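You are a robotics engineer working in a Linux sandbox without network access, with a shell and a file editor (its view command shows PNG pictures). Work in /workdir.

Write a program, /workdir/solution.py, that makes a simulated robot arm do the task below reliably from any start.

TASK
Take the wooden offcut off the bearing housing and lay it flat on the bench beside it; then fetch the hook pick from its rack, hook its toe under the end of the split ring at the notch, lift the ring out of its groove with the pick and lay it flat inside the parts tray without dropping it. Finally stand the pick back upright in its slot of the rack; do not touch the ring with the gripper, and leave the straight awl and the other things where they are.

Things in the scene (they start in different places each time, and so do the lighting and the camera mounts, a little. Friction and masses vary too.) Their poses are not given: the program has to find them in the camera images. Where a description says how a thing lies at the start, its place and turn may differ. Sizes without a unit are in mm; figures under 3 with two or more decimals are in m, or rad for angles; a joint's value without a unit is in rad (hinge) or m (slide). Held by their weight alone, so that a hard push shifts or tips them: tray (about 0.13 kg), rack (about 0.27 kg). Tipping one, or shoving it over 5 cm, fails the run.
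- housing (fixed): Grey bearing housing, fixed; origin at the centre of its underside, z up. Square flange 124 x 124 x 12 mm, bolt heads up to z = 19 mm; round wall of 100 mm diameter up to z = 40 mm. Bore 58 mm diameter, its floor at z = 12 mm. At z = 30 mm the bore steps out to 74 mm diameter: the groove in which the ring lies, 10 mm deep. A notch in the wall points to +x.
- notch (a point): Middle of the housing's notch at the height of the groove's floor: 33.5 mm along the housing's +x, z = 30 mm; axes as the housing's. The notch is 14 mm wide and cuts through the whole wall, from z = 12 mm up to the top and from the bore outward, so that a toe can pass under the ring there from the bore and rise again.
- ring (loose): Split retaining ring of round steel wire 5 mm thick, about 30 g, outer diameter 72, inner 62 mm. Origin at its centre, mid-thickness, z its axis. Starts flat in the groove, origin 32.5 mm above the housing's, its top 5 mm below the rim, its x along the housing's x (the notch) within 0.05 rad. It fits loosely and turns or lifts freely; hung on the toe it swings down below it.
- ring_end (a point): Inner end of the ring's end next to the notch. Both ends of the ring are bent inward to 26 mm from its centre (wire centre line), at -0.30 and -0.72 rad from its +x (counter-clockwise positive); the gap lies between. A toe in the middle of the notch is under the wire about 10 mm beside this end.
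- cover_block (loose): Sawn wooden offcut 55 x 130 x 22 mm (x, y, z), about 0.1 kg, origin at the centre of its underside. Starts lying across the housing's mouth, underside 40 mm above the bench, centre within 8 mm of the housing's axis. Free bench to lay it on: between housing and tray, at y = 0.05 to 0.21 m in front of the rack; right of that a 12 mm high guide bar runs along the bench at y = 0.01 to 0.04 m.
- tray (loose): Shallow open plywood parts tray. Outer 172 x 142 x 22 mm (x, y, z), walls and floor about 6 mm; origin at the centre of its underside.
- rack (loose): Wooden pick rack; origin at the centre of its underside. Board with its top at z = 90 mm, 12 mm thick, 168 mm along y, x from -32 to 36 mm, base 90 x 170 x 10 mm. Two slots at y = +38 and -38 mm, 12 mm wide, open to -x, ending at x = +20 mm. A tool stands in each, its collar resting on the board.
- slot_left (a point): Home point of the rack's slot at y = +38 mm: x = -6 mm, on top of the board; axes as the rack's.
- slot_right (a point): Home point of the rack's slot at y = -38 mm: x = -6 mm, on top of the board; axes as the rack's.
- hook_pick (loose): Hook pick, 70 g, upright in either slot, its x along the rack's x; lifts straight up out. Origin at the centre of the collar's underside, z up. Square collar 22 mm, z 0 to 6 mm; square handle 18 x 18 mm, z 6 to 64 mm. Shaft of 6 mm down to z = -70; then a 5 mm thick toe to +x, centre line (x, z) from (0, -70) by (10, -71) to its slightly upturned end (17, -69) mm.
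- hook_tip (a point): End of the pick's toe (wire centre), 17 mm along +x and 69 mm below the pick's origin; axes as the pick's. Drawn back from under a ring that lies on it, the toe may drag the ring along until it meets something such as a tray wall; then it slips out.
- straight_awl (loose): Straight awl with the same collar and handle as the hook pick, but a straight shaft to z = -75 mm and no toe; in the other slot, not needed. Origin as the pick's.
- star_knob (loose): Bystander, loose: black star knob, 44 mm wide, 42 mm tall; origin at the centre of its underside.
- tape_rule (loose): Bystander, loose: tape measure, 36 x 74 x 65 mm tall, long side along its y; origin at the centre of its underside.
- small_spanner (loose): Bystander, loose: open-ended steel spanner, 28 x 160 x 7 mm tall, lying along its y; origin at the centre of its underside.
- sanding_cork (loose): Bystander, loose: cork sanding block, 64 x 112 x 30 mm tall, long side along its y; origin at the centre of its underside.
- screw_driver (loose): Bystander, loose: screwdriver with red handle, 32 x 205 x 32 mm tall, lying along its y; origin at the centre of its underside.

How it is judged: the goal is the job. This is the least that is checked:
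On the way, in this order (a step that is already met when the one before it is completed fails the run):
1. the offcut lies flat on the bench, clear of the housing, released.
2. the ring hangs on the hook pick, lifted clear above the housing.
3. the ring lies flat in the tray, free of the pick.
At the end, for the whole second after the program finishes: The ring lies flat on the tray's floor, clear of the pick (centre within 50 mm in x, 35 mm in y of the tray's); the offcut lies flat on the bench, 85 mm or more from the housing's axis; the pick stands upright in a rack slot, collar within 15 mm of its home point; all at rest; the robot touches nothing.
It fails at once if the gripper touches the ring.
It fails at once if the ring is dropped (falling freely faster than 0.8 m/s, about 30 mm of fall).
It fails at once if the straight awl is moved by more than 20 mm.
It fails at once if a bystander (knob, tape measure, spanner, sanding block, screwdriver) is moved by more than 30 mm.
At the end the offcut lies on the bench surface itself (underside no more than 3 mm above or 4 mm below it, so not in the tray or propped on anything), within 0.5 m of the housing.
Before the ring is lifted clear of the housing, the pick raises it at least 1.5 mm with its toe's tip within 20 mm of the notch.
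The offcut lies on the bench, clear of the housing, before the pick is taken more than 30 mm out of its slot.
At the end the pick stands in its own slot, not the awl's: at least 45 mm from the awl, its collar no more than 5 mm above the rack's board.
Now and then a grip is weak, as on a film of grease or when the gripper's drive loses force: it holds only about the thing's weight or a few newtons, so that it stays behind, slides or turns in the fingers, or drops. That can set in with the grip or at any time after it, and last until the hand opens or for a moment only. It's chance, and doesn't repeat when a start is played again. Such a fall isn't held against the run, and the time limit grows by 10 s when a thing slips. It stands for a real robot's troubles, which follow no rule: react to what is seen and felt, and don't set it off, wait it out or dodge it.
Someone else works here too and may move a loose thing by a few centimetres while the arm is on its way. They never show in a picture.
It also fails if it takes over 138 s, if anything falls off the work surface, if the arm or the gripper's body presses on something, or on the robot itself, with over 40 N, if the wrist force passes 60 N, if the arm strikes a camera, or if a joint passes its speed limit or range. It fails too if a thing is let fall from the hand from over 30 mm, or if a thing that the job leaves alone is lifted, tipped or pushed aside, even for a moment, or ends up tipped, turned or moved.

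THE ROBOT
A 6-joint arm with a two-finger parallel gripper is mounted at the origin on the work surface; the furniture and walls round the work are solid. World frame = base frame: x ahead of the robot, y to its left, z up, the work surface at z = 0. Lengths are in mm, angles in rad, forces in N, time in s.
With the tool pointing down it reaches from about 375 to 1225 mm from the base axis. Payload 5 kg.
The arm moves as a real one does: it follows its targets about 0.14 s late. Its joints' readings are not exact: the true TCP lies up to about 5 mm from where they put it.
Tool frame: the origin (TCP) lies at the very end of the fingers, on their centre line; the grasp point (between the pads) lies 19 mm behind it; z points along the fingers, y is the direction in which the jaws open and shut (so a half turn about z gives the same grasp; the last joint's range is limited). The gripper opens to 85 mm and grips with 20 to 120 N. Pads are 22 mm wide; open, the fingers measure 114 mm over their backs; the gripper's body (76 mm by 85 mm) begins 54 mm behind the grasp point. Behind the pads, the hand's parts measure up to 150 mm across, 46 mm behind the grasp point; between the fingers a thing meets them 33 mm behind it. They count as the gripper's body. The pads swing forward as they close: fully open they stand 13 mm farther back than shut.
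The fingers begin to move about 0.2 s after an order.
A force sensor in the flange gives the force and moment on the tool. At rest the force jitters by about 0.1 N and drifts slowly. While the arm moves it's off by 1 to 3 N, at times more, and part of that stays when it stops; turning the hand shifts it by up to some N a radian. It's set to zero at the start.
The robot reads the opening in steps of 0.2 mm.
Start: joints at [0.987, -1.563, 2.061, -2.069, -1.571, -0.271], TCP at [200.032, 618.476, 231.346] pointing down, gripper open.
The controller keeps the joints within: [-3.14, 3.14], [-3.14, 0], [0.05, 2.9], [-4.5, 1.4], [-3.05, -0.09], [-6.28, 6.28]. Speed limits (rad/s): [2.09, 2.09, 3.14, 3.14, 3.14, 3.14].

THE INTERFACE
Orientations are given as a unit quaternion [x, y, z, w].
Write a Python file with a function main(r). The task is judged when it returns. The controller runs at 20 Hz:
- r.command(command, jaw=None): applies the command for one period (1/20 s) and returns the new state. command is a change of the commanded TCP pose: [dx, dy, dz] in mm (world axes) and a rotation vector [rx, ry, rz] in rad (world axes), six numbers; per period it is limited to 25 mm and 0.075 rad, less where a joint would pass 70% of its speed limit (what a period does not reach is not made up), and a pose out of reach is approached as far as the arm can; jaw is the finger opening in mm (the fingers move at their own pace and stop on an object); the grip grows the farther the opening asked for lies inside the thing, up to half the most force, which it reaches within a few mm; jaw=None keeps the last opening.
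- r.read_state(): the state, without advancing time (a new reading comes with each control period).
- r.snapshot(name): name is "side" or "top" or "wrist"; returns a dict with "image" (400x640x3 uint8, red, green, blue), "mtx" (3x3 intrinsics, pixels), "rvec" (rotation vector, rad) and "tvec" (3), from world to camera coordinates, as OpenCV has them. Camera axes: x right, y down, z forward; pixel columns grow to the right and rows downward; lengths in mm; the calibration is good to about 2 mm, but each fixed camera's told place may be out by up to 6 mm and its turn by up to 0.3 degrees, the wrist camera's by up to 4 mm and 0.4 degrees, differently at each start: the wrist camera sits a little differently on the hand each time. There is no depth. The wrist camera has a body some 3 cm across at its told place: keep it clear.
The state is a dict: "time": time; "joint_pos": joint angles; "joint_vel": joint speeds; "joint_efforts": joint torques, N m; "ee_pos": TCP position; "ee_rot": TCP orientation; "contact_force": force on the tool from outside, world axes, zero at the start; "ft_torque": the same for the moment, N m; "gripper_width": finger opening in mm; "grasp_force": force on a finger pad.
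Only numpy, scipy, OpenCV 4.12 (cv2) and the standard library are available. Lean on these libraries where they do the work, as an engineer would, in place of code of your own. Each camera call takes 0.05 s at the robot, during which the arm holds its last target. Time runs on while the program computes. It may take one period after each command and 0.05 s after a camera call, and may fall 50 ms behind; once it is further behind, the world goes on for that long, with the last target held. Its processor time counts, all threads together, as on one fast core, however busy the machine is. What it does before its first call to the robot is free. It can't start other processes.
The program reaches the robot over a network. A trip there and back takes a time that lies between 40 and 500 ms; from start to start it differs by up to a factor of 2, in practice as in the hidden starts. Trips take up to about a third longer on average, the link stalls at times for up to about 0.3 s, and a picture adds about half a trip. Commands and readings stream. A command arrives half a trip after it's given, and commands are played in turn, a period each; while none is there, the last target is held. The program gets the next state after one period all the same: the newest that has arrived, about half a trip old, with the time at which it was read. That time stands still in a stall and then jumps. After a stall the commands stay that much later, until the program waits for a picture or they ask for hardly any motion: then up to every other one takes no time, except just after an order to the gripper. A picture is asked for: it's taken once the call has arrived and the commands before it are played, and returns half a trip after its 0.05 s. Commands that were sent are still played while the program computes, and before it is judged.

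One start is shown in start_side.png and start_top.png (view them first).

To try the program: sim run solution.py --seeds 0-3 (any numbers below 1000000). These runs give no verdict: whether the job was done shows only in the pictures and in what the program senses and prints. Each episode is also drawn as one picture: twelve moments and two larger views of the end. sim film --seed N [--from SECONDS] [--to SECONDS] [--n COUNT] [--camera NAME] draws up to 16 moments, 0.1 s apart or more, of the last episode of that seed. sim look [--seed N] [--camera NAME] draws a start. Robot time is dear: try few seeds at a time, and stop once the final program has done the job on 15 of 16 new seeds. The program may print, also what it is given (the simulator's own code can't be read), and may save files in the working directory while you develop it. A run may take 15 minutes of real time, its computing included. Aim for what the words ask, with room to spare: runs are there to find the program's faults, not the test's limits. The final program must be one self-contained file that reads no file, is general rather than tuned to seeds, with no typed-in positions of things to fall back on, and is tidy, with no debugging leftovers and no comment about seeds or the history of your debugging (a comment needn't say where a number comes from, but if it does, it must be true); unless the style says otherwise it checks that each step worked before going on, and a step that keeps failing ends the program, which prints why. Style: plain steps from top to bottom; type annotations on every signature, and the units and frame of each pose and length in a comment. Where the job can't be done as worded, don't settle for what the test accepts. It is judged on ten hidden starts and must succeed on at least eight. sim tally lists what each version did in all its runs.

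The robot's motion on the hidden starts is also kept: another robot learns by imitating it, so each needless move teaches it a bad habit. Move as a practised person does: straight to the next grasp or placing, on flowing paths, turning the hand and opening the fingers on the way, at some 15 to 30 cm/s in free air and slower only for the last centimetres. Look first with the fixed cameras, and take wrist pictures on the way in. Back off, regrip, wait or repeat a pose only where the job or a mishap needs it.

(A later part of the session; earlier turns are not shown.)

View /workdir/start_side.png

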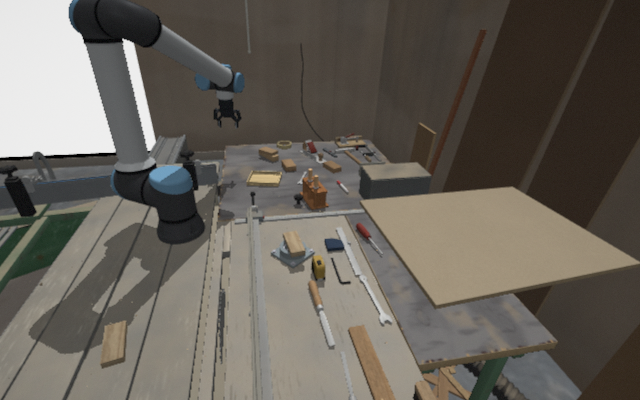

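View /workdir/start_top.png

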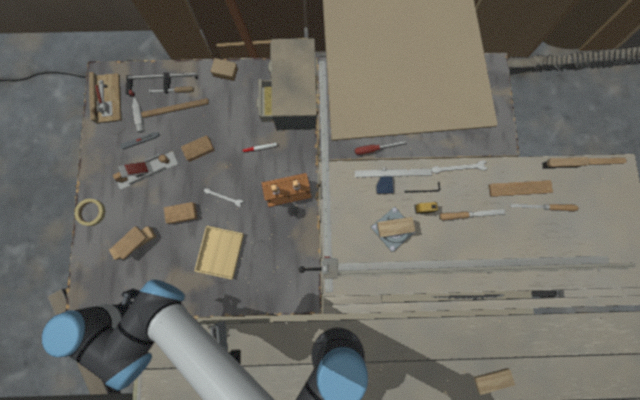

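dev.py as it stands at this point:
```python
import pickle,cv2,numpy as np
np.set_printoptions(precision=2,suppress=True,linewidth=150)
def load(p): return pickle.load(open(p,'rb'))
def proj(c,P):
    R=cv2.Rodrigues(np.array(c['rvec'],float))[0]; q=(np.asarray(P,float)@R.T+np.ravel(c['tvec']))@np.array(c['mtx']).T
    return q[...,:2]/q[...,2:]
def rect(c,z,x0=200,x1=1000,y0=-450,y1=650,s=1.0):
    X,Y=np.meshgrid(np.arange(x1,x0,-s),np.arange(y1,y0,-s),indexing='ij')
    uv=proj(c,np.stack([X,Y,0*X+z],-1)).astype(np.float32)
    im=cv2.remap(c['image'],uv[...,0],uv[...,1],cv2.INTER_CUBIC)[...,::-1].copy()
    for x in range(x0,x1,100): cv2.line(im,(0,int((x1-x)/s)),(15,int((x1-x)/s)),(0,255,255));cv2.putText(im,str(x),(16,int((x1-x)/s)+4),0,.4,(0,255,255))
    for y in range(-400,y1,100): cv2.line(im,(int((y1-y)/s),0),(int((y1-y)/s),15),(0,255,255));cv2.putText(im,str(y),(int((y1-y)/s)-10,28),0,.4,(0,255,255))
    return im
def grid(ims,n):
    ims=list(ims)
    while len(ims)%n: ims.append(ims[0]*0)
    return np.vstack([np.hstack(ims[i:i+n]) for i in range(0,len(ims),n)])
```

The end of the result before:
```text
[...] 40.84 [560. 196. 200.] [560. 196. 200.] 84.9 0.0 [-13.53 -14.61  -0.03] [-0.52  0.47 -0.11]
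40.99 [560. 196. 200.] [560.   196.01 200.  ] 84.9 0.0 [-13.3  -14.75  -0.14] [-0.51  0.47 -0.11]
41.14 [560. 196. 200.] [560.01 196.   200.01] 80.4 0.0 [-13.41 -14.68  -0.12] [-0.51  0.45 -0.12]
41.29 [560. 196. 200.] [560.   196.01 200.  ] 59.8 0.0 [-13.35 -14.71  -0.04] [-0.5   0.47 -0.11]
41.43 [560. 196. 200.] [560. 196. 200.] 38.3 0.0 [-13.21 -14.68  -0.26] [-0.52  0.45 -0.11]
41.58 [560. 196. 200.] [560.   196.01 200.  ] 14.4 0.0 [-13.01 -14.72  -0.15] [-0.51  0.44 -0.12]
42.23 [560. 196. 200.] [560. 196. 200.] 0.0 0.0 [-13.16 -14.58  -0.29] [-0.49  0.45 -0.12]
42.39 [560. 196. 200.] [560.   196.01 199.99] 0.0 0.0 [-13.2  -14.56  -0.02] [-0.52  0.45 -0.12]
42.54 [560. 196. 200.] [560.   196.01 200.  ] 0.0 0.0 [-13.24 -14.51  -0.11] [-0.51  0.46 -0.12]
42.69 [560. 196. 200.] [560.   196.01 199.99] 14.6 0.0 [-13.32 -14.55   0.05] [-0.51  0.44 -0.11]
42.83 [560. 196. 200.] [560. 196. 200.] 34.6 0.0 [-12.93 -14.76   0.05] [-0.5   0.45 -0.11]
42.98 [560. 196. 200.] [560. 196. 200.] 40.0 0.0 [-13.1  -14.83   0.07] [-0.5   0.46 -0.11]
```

```bash
cd /workdir; cat > p1.py <<'E'
"""Lift a split ring out of a bearing housing with a hook pick and lay it in a tray.

Lengths are in mm, angles in rad, forces in N, times in s. A pose is a 4x4 matrix from
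a thing's frame to the world (robot base) frame unless its comment says otherwise.
The hand frame has its origin at the TCP, z up along the hand, y along the jaws and
x towards the wrist camera, so that it is parallel to the frame of the held pick.
"""
from __future__ import annotations

from dataclasses import dataclass
from itertools import product
from typing import Any, Callable, Sequence

import cv2
import numpy as np
from scipy.optimize import least_squares
from scipy.spatial.transform import Rotation

Array = np.ndarray
Span = tuple[float, float]


class StepFailed(Exception):
    """A step of the job cannot be completed; the message says why."""


# ----------------------------------------------------------------------- geometry

def frame(x: float = 0, y: float = 0, z: float = 0,
          yaw: float = 0, pitch: float = 0, roll: float = 0) -> Array:
    """Pose from a shift (mm) and z-y-x turns (rad); a positive pitch dips the x axis."""
    cy, sy, cp, sp = np.cos(yaw), np.sin(yaw), np.cos(pitch), np.sin(pitch)
    cr, sr = np.cos(roll), np.sin(roll)
    return np.array([[cy * cp, cy * sp * sr - sy * cr, cy * sp * cr + sy * sr, x],
                     [sy * cp, sy * sp * sr + cy * cr, sy * sp * cr - cy * sr, y],
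                     [-sp, cp * sr, cp * cr, z],
                     [0, 0, 0, 1]])


def apply(pose: Array, points: Any) -> Array:
    """Points (mm) given in a pose's own frame, expressed in its parent frame."""
    return np.asarray(points, float) @ pose[:3, :3].T + pose[:3, 3]


def yaw_of(pose: Array) -> float:
    """Heading (rad) of a pose's x axis in its parent frame."""
    return float(np.arctan2(pose[1, 0], pose[0, 0]))


def pitch_of(pose: Array) -> float:
    """Dip (rad) of a pose's x axis in its parent frame."""
    return float(-np.arcsin(np.clip(pose[2, 0], -1, 1)))


def nearest_turn(angle: float, near: float, period: float = 2 * np.pi) -> float:
    """The angle (rad), plus whole periods, that lies closest to `near`."""
    return angle + period * round((near - angle) / period)


def box(x: Span, y: Span, z: Span) -> Array:
    """Corners (mm) of a box with the given extents."""
    return np.array(list(product(x, y, z)), float)


def circle(radius: float, z: float, angles: Array) -> Array:
    """Points (mm) on a level circle about the z axis."""
    return np.c_[radius * np.cos(angles), radius * np.sin(angles), np.full(len(angles), z)]


@dataclass(frozen=True)
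class Thing:
    """What a thing looks like: its shape and its range of warmth, log(red / blue)."""
    name: str
    parts: tuple[Array, ...]  # corners of convex parts, mm, in the thing's frame
    top: float                # height of the face that a camera above sees, mm
    warmth: Span              # of the surroundings, and of the thing itself


FULL_TURN = np.linspace(0, 2 * np.pi, 24, endpoint=False)
# The offcut's frame has x along its length here, as the hand's has when it holds it.
OFFCUT = Thing("offcut", (box((-65, 65), (-27.5, 27.5), (0, 22)),), 22, (-0.1, 0.4))
TRAY = Thing("tray", (box((-86, 86), (-71, 71), (0, 22)),), 22, (0.15, 0.42))
RACK = Thing("rack", (box((-32, 36), (-84, 84), (78, 90)), box((20, 36), (-84, 84), (78, 90)),
                      box((-45, 45), (-85, 85), (0, 10)), box((-28, 32), (-78, 78), (10, 78))),
             90, (0.45, 0.8))
HOUSING = Thing("housing", (box((-62, 62), (-62, 62), (0, 12)),
                            np.r_[circle(50, 12, FULL_TURN), circle(50, 40, FULL_TURN)]),
                12, (0.15, -0.2))
TOOL = Thing("tool", (box((-11, 11), (-11, 11), (0, 6)), box((-8.5, 8.5), (-8.5, 8.5), (6, 64))),
             64, (0.8, 0.3))
RIM = 40.0  # top of the housing's wall, mm, housing frame


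def gripper_parts(width: float) -> tuple[Array, ...]:
    """Boxes (mm, hand frame) that enclose the gripper at the given opening (mm)."""
    half, back = width / 2, 13 * (width / 85) ** 3
    sides = [box((-13, 13), (s * (half - 1), s * (half + 17)), (back - 1, 60)) for s in (1, -1)]
    links = [box((-21, 21), (s * max(half - 22, 0), s * 80), (back + 36, 100)) for s in (1, -1)]
    return (*sides, *links)


# ------------------------------------------------------------------------- vision

class View:
    """One picture, split into warmth (which shadows leave unchanged) and lightness."""

    def __init__(self, shot: dict[str, Any], to_camera: Array) -> None:
        self.intrinsics = np.asarray(shot["mtx"], float)
        self.to_camera = to_camera                         # world to camera frame
        self.eye = np.linalg.inv(to_camera)[:3, 3]         # camera centre, mm, world
        self.hand = np.eye(4)                              # hand pose, for a wrist picture
        rgb = cv2.GaussianBlur(shot["image"].astype(np.float32), (0, 0), 0.7)
        log = np.log(rgb + 2)
        self.warm = log[..., 0] - log[..., 2]
        self.green = log[..., 1] - (log[..., 0] + log[..., 2]) / 2
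        self.light = (log[..., 0] + log[..., 1] + log[..., 2]) / 3
        self.clear = np.ones(self.warm.shape, np.float32)  # 0 where something is in the way

    def pixels(self, points: Array) -> Array:
        """Pixel (column, row) of each point (mm, world)."""
        rays = apply(self.to_camera, points) @ self.intrinsics.T
        return rays[..., :2] / rays[..., 2:]

    def hide(self, parts: Sequence[Array], pose: Array) -> None:
        """Leave the pixels covered by these parts out of later measurements."""
        for part in parts:
            fill_hull(self.clear, self.pixels(apply(pose, part)), 0)


def fill_hull(image: Array, pixels: Array, value: float) -> None:
    """Paint the convex hull of the pixels into the image."""
    cv2.fillConvexPoly(image, cv2.convexHull(np.rint(pixels * 8).astype(np.int32)), value, shift=3)


def sample(channel: Array, pixels: Array) -> Array:
    """Interpolated values of a channel at the pixels; 0 outside the picture."""
    where = pixels.astype(np.float32).reshape(-1, pixels.shape[-2], 2)
    return cv2.remap(channel, where, None, cv2.INTER_LINEAR).reshape(pixels.shape[:-1])


def find_edges(channel: Array, pixels: Array, normals: Array, reach: float) -> tuple[Array, Array]:
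    """Offset (pixels) and size of the best drop in the channel along each normal."""
    steps = np.arange(-reach - 1, reach + 1.01, 0.5)
    profile = sample(channel, pixels[:, None] + steps[:, None] * normals[:, None])
    drop, steps = profile[:, :-4] - profile[:, 4:], steps[2:-2]
    best = np.clip((drop * (1 - 0.5 * (steps / reach) ** 2)).argmax(1), 1, len(steps) - 2)
    before, peak, after = (drop[np.arange(len(best)), best + k] for k in (-1, 0, 1))
    shift = 0.5 * (after - before) / np.maximum(2 * peak - before - after, 1e-6)
    return steps[best] + 0.5 * np.clip(shift, -1, 1), peak


def outline(view: View, parts: Sequence[Array], pose: Array) -> tuple[Array, Array]:
    """Visible points (mm, thing's frame) of a silhouette and their outward image normals."""
    points, normals = [], []
    free = view.clear.copy()
    for part in parts:
        corners = view.pixels(apply(pose, part))
        fill_hull(free, corners, 0)
        hull = cv2.convexHull(corners.astype(np.float32), returnPoints=False).ravel()
        for a, b in zip(hull, np.roll(hull, -1)):
            side = corners[b] - corners[a]
            length = np.hypot(*side)
            along = np.arange(3, length - 2.9, 3)[:, None] / max(length, 1)
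            points.append(part[a] + along * (part[b] - part[a]))
            normals.append(np.ones_like(along) * [side[1], -side[0]] / max(length, 1))
    points, normals = np.vstack(points), np.vstack(normals)
    if len(points) == 0:
        return points, normals
    pixels = view.pixels(apply(pose, points))
    seen = (sample(free, pixels + 2 * normals) > 0.9) & (sample(view.clear, pixels - 3 * normals) > 0.9)
    return points[seen], normals[seen]


def fit(view: View, thing: Thing, pose: Array, free: Sequence[int] = (0, 1, 2, 3),
        reaches: Sequence[float] = (10, 5, 3)) -> tuple[Array, float]:
    """Pull a pose onto the thing's silhouette; also returns the share that then matches.

    `free` lists the arguments of `frame` that may change, `reaches` the search widths (pixels).
    """
    channel = view.warm * np.sign(thing.warmth[1] - thing.warmth[0])
    share = 0.0
    for reach in reaches:
        points, normals = outline(view, thing.parts, pose)
        if len(points) < 12:
            return pose, 0.0
        pixels = view.pixels(apply(pose, points))
        offsets, drops = find_edges(channel, pixels, normals, reach)
        targets = pixels + offsets[:, None] * normals
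        weights = np.clip(drops / 0.05, 0.05, 1)

        def moved(change: Array) -> Array:
            values = np.zeros(6)
            values[list(free)] = change
            return pose @ frame(*values[:3], *values[3:] / 60)

        def misses(change: Array) -> Array:
            across = ((view.pixels(apply(moved(change), points)) - targets) * normals).sum(1)
            return np.r_[across * weights, 0.1 * change]

        result = least_squares(misses, np.zeros(len(free)), loss="cauchy", f_scale=reach / 5,
                               ftol=1e-4, max_nfev=15)
        pose = moved(result.x)
        share = float(np.mean((np.abs(result.fun[:len(points)]) < 1.2 * weights) & (drops > 0.025)))
    return pose, share


def floor_plan(view: View, channel: Array, centre: Array, half: Span, cell: float) -> tuple[Array, Array]:
    """A channel resampled on a level grid about `centre` (mm, world), and the grid's points."""
    x, y = np.meshgrid(*(np.arange(-h, h + 0.1, cell) for h in half), indexing="ij")
    grid = centre + np.dstack([x, y, np.zeros_like(x)])
    return sample(channel, view.pixels(grid)), grid


def search(view: View, thing: Thing, centre: Array, half: Span, yaws: Array) -> Array:
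    """Rough pose of a thing whose origin is within `half` (mm in x, y) of `centre` (mm, world)."""
    cell, cells = 3.0, 42
    low, high = thing.warmth
    likeness = (np.clip((view.warm - low) / (high - low), 0, 1) - 0.5) * view.clear
    plane = centre + [0, 0, thing.top]
    plan, grid = floor_plan(view, likeness, plane, tuple(h + cell * cells for h in half), cell)
    best_score, best_pose = -np.inf, np.eye(4)
    for yaw in yaws:
        shape = np.zeros((2 * cells + 1,) * 2, np.float32)
        for part in thing.parts:
            rays = apply(frame(*centre, yaw), part) - view.eye
            on_plane = view.eye + rays * (plane[2] - view.eye[2]) / rays[:, 2:]
            fill_hull(shape, (on_plane - plane)[:, 1::-1] / cell + cells, 1)
        inner = shape - cv2.erode(shape, np.ones((15, 15)))
        outer = cv2.dilate(shape, np.ones((9, 9))) - shape
        scores = cv2.matchTemplate(plan, inner / inner.sum() - outer / outer.sum(), cv2.TM_CCORR)
        _, score, _, (column, row) = cv2.minMaxLoc(scores)
        if score > best_score:
            best_score = score
            best_pose = frame(*grid[row + cells, column + cells, :2], centre[2], yaw)
    return best_pose


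def locate(view: View, thing: Thing, guess: Array, within: float = 60, turn: float = 0.6) -> Array | None:
    """Pose of a thing that lies `within` (mm) and `turn` (rad) of the guess, if it is seen."""
    yaws = yaw_of(guess) + np.arange(-turn, turn + 0.01, 0.12)
    pose, share = fit(view, thing, search(view, thing, guess[:3, 3], (within, within), yaws))
    return pose if share > 0.6 and abs(pose[2, 3] - guess[2, 3]) < 12 else None


# Edges of the open left pad, mm, hand frame, as (start, end, number of points).
PAD_EDGES = (((6, 42.6, 13.8), (-4, 42.6, 13.8), 10), ((-10.4, 42.6, 22), (-10.4, 42.6, 34), 8),
             ((11, 44.5, 44), (11, 44.5, 20), 12), ((11, 44.3, 16.8), (11, 43.2, 16.8), 3))


def correct_mount(shot: dict[str, Any], told: Array) -> Array:
    """The hand-to-camera transform, shifted so that the open pads appear where they are."""
    view = View(shot, told)
    points, ahead = [], []
    for (start, end, count), side in product(PAD_EDGES, (1, -1)):
        line = np.linspace(start, end, count) * [1, side, 1]
        points.append(line)
        ahead.append(line + 0.01 * side * (line[-1] - line[0]))
    points = np.vstack(points)
    along = view.pixels(np.vstack(ahead)) - view.pixels(points)
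    normals = along[:, ::-1] * [1, -1] / np.linalg.norm(along, axis=1, keepdims=True)

    shifts = np.array(list(product(np.arange(-6, 6.1, 1.0), repeat=3)))
    pixels = view.pixels(points + shifts[:, None])
    contrast = sample(view.light, pixels + 2.5 * normals) - sample(view.light, pixels - 2.5 * normals)
    shift = shifts[np.clip(contrast, -0.5, 0.5).mean(1).argmax()]
    for reach in (3, 2):
        pixels = view.pixels(points + shift)
        targets = pixels + find_edges(-np.exp(view.light), pixels, normals, reach)[0][:, None] * normals
        shift = least_squares(lambda s: ((view.pixels(points + s) - targets) * normals).sum(1),
                              shift, loss="soft_l1", f_scale=0.3).x
    return told @ frame(*shift)


def camera_of(shot: dict[str, Any]) -> Array:
    """The told world-to-camera transform of a picture."""
    pose = frame(*np.ravel(shot["tvec"]))
    pose[:3, :3] = Rotation.from_rotvec(np.ravel(shot["rvec"])).as_matrix()
    return pose


def hand_of(state: dict[str, Any]) -> Array:
    """The measured hand pose."""
    pose = frame(*state["ee_pos"])
    pose[:3, :3] = Rotation.from_quat(state["ee_rot"]).as_matrix() * [1, -1, -1]
    return pose


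WORK_CENTRE, WORK_HALF = np.array([540.0, 100.0, 0.0]), (240.0, 480.0)  # area searched, mm, world


def survey(top: View) -> tuple[Array, Array, Array]:
    """Poses of the rack, the tray and the offcut in the top camera's picture."""
    half_turn = np.arange(-np.pi / 2, np.pi / 2, np.pi / 16)
    poses = []
    for thing, height in ((RACK, 0), (TRAY, 0), (OFFCUT, RIM)):
        rough = search(top, thing, WORK_CENTRE + [0, 0, height], WORK_HALF, half_turn)
        pose, share = fit(top, thing, rough, free=(0, 1, 3), reaches=(4, 3))
        if share < 0.5:
            raise StepFailed(f"the top camera does not show the {thing.name}")
        top.hide(thing.parts, pose)
        poses.append(pose)
    return poses[0], poses[1], poses[2]
E
cat > t1.py <<'E'
from dev import *
from p1 import *
import time
def draw(im,v,th,pose,s=1,col=(0,0,255)):
    p,n=outline(v,th.parts,pose)
    if len(p):
      for u in v.pixels(apply(pose,p)): cv2.circle(im,(round((u[0]+.5)*s-.5),round((u[1]+.5)*s-.5)),1,col,-1)
def ps(p): return np.r_[p[:3,3],np.degrees(yaw_of(p))]
if __name__=='__main__':
  ims=[]
  for k in range(24):
    d=load(f'data/start_{k}.pkl');t=time.process_time();v=View(d['top'],camera_of(d['top']))
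    o=survey(v);print(k,*[ps(p) for p in o],round(time.process_time()-t,2))
    v.clear[:]=1;im=cv2.resize(d['top']['image'][...,::-1],None,fx=1.6,fy=1.6)
    for th,p in zip((RACK,TRAY,OFFCUT),o): draw(im,v,th,p,1.6)
    ims.append(im[230:480,260:740])
  cv2.imwrite('m0.png',grid(ims,4))
  log,p=load('data/ex0.pkl')
  told=camera_of(p[0])@hand_of(p[0]['state']);mount=correct_mount(p[0],told);print((np.linalg.inv(told)@mount)[:3,3])
  ims=[]
  for th,g,idx in ((RACK,frame(588,196,0,.2),(2,11,13,14,15,16,17,18)),(HOUSING,frame(446,-137,0,0),(9,10)),(OFFCUT,frame(410,200,0,.95),(11,12,13,16,17)),(OFFCUT,frame(446,-137,40,.95),(3,4,5)),(TRAY,frame(440,450,0,-.1),(1,2,15))):
    for i in idx:
      hand=np.linalg.inv(camera_of(p[i]))@told;t=time.process_time()
      v=View(p[i],mount@np.linalg.inv(hand));v.hide(gripper_parts(85),hand)
      q=search(v,th,g[:3,3],(60,60),yaw_of(g)+np.arange(-.6,.61,.12));q2,sh=fit(v,th,q);print(th.name,i,ps(q),ps(q2),round(sh,2),round(time.process_time()-t,3))
      im=(p[i]['image'][...,::-1]+60*(1-v.clear[...,None])).astype(np.uint8);draw(im,v,th,q2);ims.append(im)
  cv2.imwrite('m1.png',grid(ims[:12],3))
E
python3 t1.py
```

View /workdir/m0.png

View /workdir/m1.png

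```text
0 [591.88 195.73   0.    10.73] [438.66 451.05   0.    -8.48] [ 446.58 -140.72   40.     57.11] 0.12
1 [622.29 228.54   0.    -4.29] [482.37 456.09   0.    -3.11] [ 432.47 -143.41   40.     -5.1 ] 0.1
2 [674.22 171.55   0.    -2.16] [ 461.   -143.31    0.    -15.48] [523.06 298.75  40.    18.99] 0.1
3 [644.17 165.64   0.    11.17] [418.97 196.46   0.   -11.65] [510.02 495.9   40.   -93.34] 0.1
4 [563.94 164.39   0.    14.76] [ 483.77 -113.03    0.    -11.65] [446.17 444.72  40.    41.95] 0.11
5 [576.63 261.     0.    22.52] [394.   361.97   0.   -16.12] [ 438.36 -280.44   40.     62.13] 0.1
6 [650.52 142.06   0.   -16.58] [ 501.05 -142.28    0.     -5.22] [381.21 267.39  40.    79.95] 0.1
7 [643.25 236.21   0.    13.61] [415.83 456.01   0.    11.24] [ 465.   -148.55   40.     30.06] 0.1
8 [557.99 203.4    0.   -12.09] [ 463.15 -187.99    0.     -4.29] [357.9  396.61  40.   -18.92] 0.1
9 [693.08 185.44   0.    -2.42] [520.56 324.58   0.    13.97] [ 467.91 -217.95   40.    -63.78] 0.1
10 [670.5  190.29   0.    -5.34] [ 461.8  -103.54    0.     11.63] [476.84 370.86  40.    19.26] 0.1
11 [544.26 239.99   0.    13.89] [ 456.79 -157.24    0.    -12.53] [397.75 236.12  40.    52.52] 0.1
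12 [675.5  144.18   0.   -13.35] [393.1  431.88   0.   -13.45] [544.68 496.4   40.   -74.6 ] 0.1
13 [609.27 228.45   0.   -22.59] [464.58 474.97   0.   -17.04] [779.3  501.35  40.   -68.01] 0.1
14 [591.01 260.83   0.    20.73] [395.52 224.43   0.     7.7 ] [380.53 550.98  40.   -80.04] 0.1
15 [571.46 178.46   0.    26.59] [ 472.16 -254.23    0.     -5.16] [527.51 439.88  40.    11.26] 0.1
16 [622.59 264.95   0.    -8.3 ] [358.17 399.53   0.    12.08] [482.95 528.4   40.   -84.92] 0.11
17 [609.22 192.12   0.     4.91] [ 442.21 -128.2     0.      3.61] [361.06 243.49  40.    47.51] 0.1
18 [628.6  207.76   0.    19.56] [514.61 391.66   0.     2.38] [ 502.58 -141.3    40.      2.95] 0.1
19 [603.73 288.21   0.    -5.43] [353.38 295.95   0.     1.38] [524.17 545.78  40.   -74.99] 0.09
20 [580.13 169.51   0.   -24.42] [550.24 423.18   0.    17.27] [479.19 552.8   40.    74.74] 0.11
21 [566.67 170.11   0.    13.51] [ 465.42 -160.29    0.    -13.76] [405.17 448.26  40.    25.25] 0.1
22 [667.93 160.48   0.   -17.  ] [382.08 266.78   0.    11.29] [ 468.86 -118.59   40.    -74.57] 0.1
23 [664.67 237.87   0.    -5.66] [ 461.03 -118.82    0.    -10.21] [502.98 304.67  40.    -0.72] 0.09
[-2.6  -1.38  0.39]
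rack 2 [588.   199.     0.    11.46] [589.79 199.79   1.21  11.6 ] 1.0 0.025
rack 11 [591.   199.     0.    11.46] [590.05 199.74   1.55  11.62] 1.0 0.023
rack 13 [591.   199.     0.    11.46] [591.29 199.5    1.84  11.73] 0.82 0.023
rack 14 [591.   199.     0.    11.46] [589.74 199.72   1.23  11.64] 0.98 0.023
rack 15 [588.   199.     0.    11.46] [589.41 199.72   1.12  11.71] 0.9 0.023
rack 16 [588.   196.     0.    11.46] [589.26 198.44   1.3   11.65] 0.96 0.025
rack 17 [591.   196.     0.    11.46] [589.76 198.41   0.58  11.73] 0.95 0.024
rack 18 [591.   199.     0.    11.46] [591.13 198.25   0.54  11.89] 0.79 0.023
housing 9 [ 443.   -140.      0.     -6.88] [ 442.91 -141.31   -1.61   -2.84] 0.92 0.025
housing 10 [ 446.   -143.      0.     -6.88] [ 444.37 -141.67   -1.65   -2.81] 0.88 0.025
offcut 11 [407.   197.     0.    54.43] [406.82 197.49   1.11  57.38] 1.0 0.022
offcut 12 [407.   197.     0.    54.43] [407.63 197.18   2.05  57.32] 1.0 0.021
offcut 13 [407.   197.     0.    54.43] [406.99 196.43   3.21  57.43] 1.0 0.023
offcut 16 [404.   194.     0.    54.43] [406.16 195.67   1.4   57.24] 1.0 0.022
offcut 17 [407.   194.     0.    54.43] [406.77 195.77   2.55  57.29] 1.0 0.022
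offcut 3 [ 443.   -143.     40.     54.43] [ 445.31 -141.98   41.31   57.34] 1.0 0.023
offcut 4 [ 446.   -143.     40.     54.43] [ 445.66 -142.02   40.9    57.36] 1.0 0.023
offcut 5 [ 446.   -143.     40.     61.31] [ 445.99 -142.05   40.87   57.35] 0.98 0.025
tray 1 [434.   453.     0.    -5.73] [435.25 452.12   2.43  -7.86] 1.0 0.023
tray 2 [434.   453.     0.    -5.73] [435.27 452.11   2.43  -7.86] 1.0 0.023
tray 15 [434.   450.     0.    -5.73] [434.7  452.14   2.01  -7.83] 1.0 0.023
```

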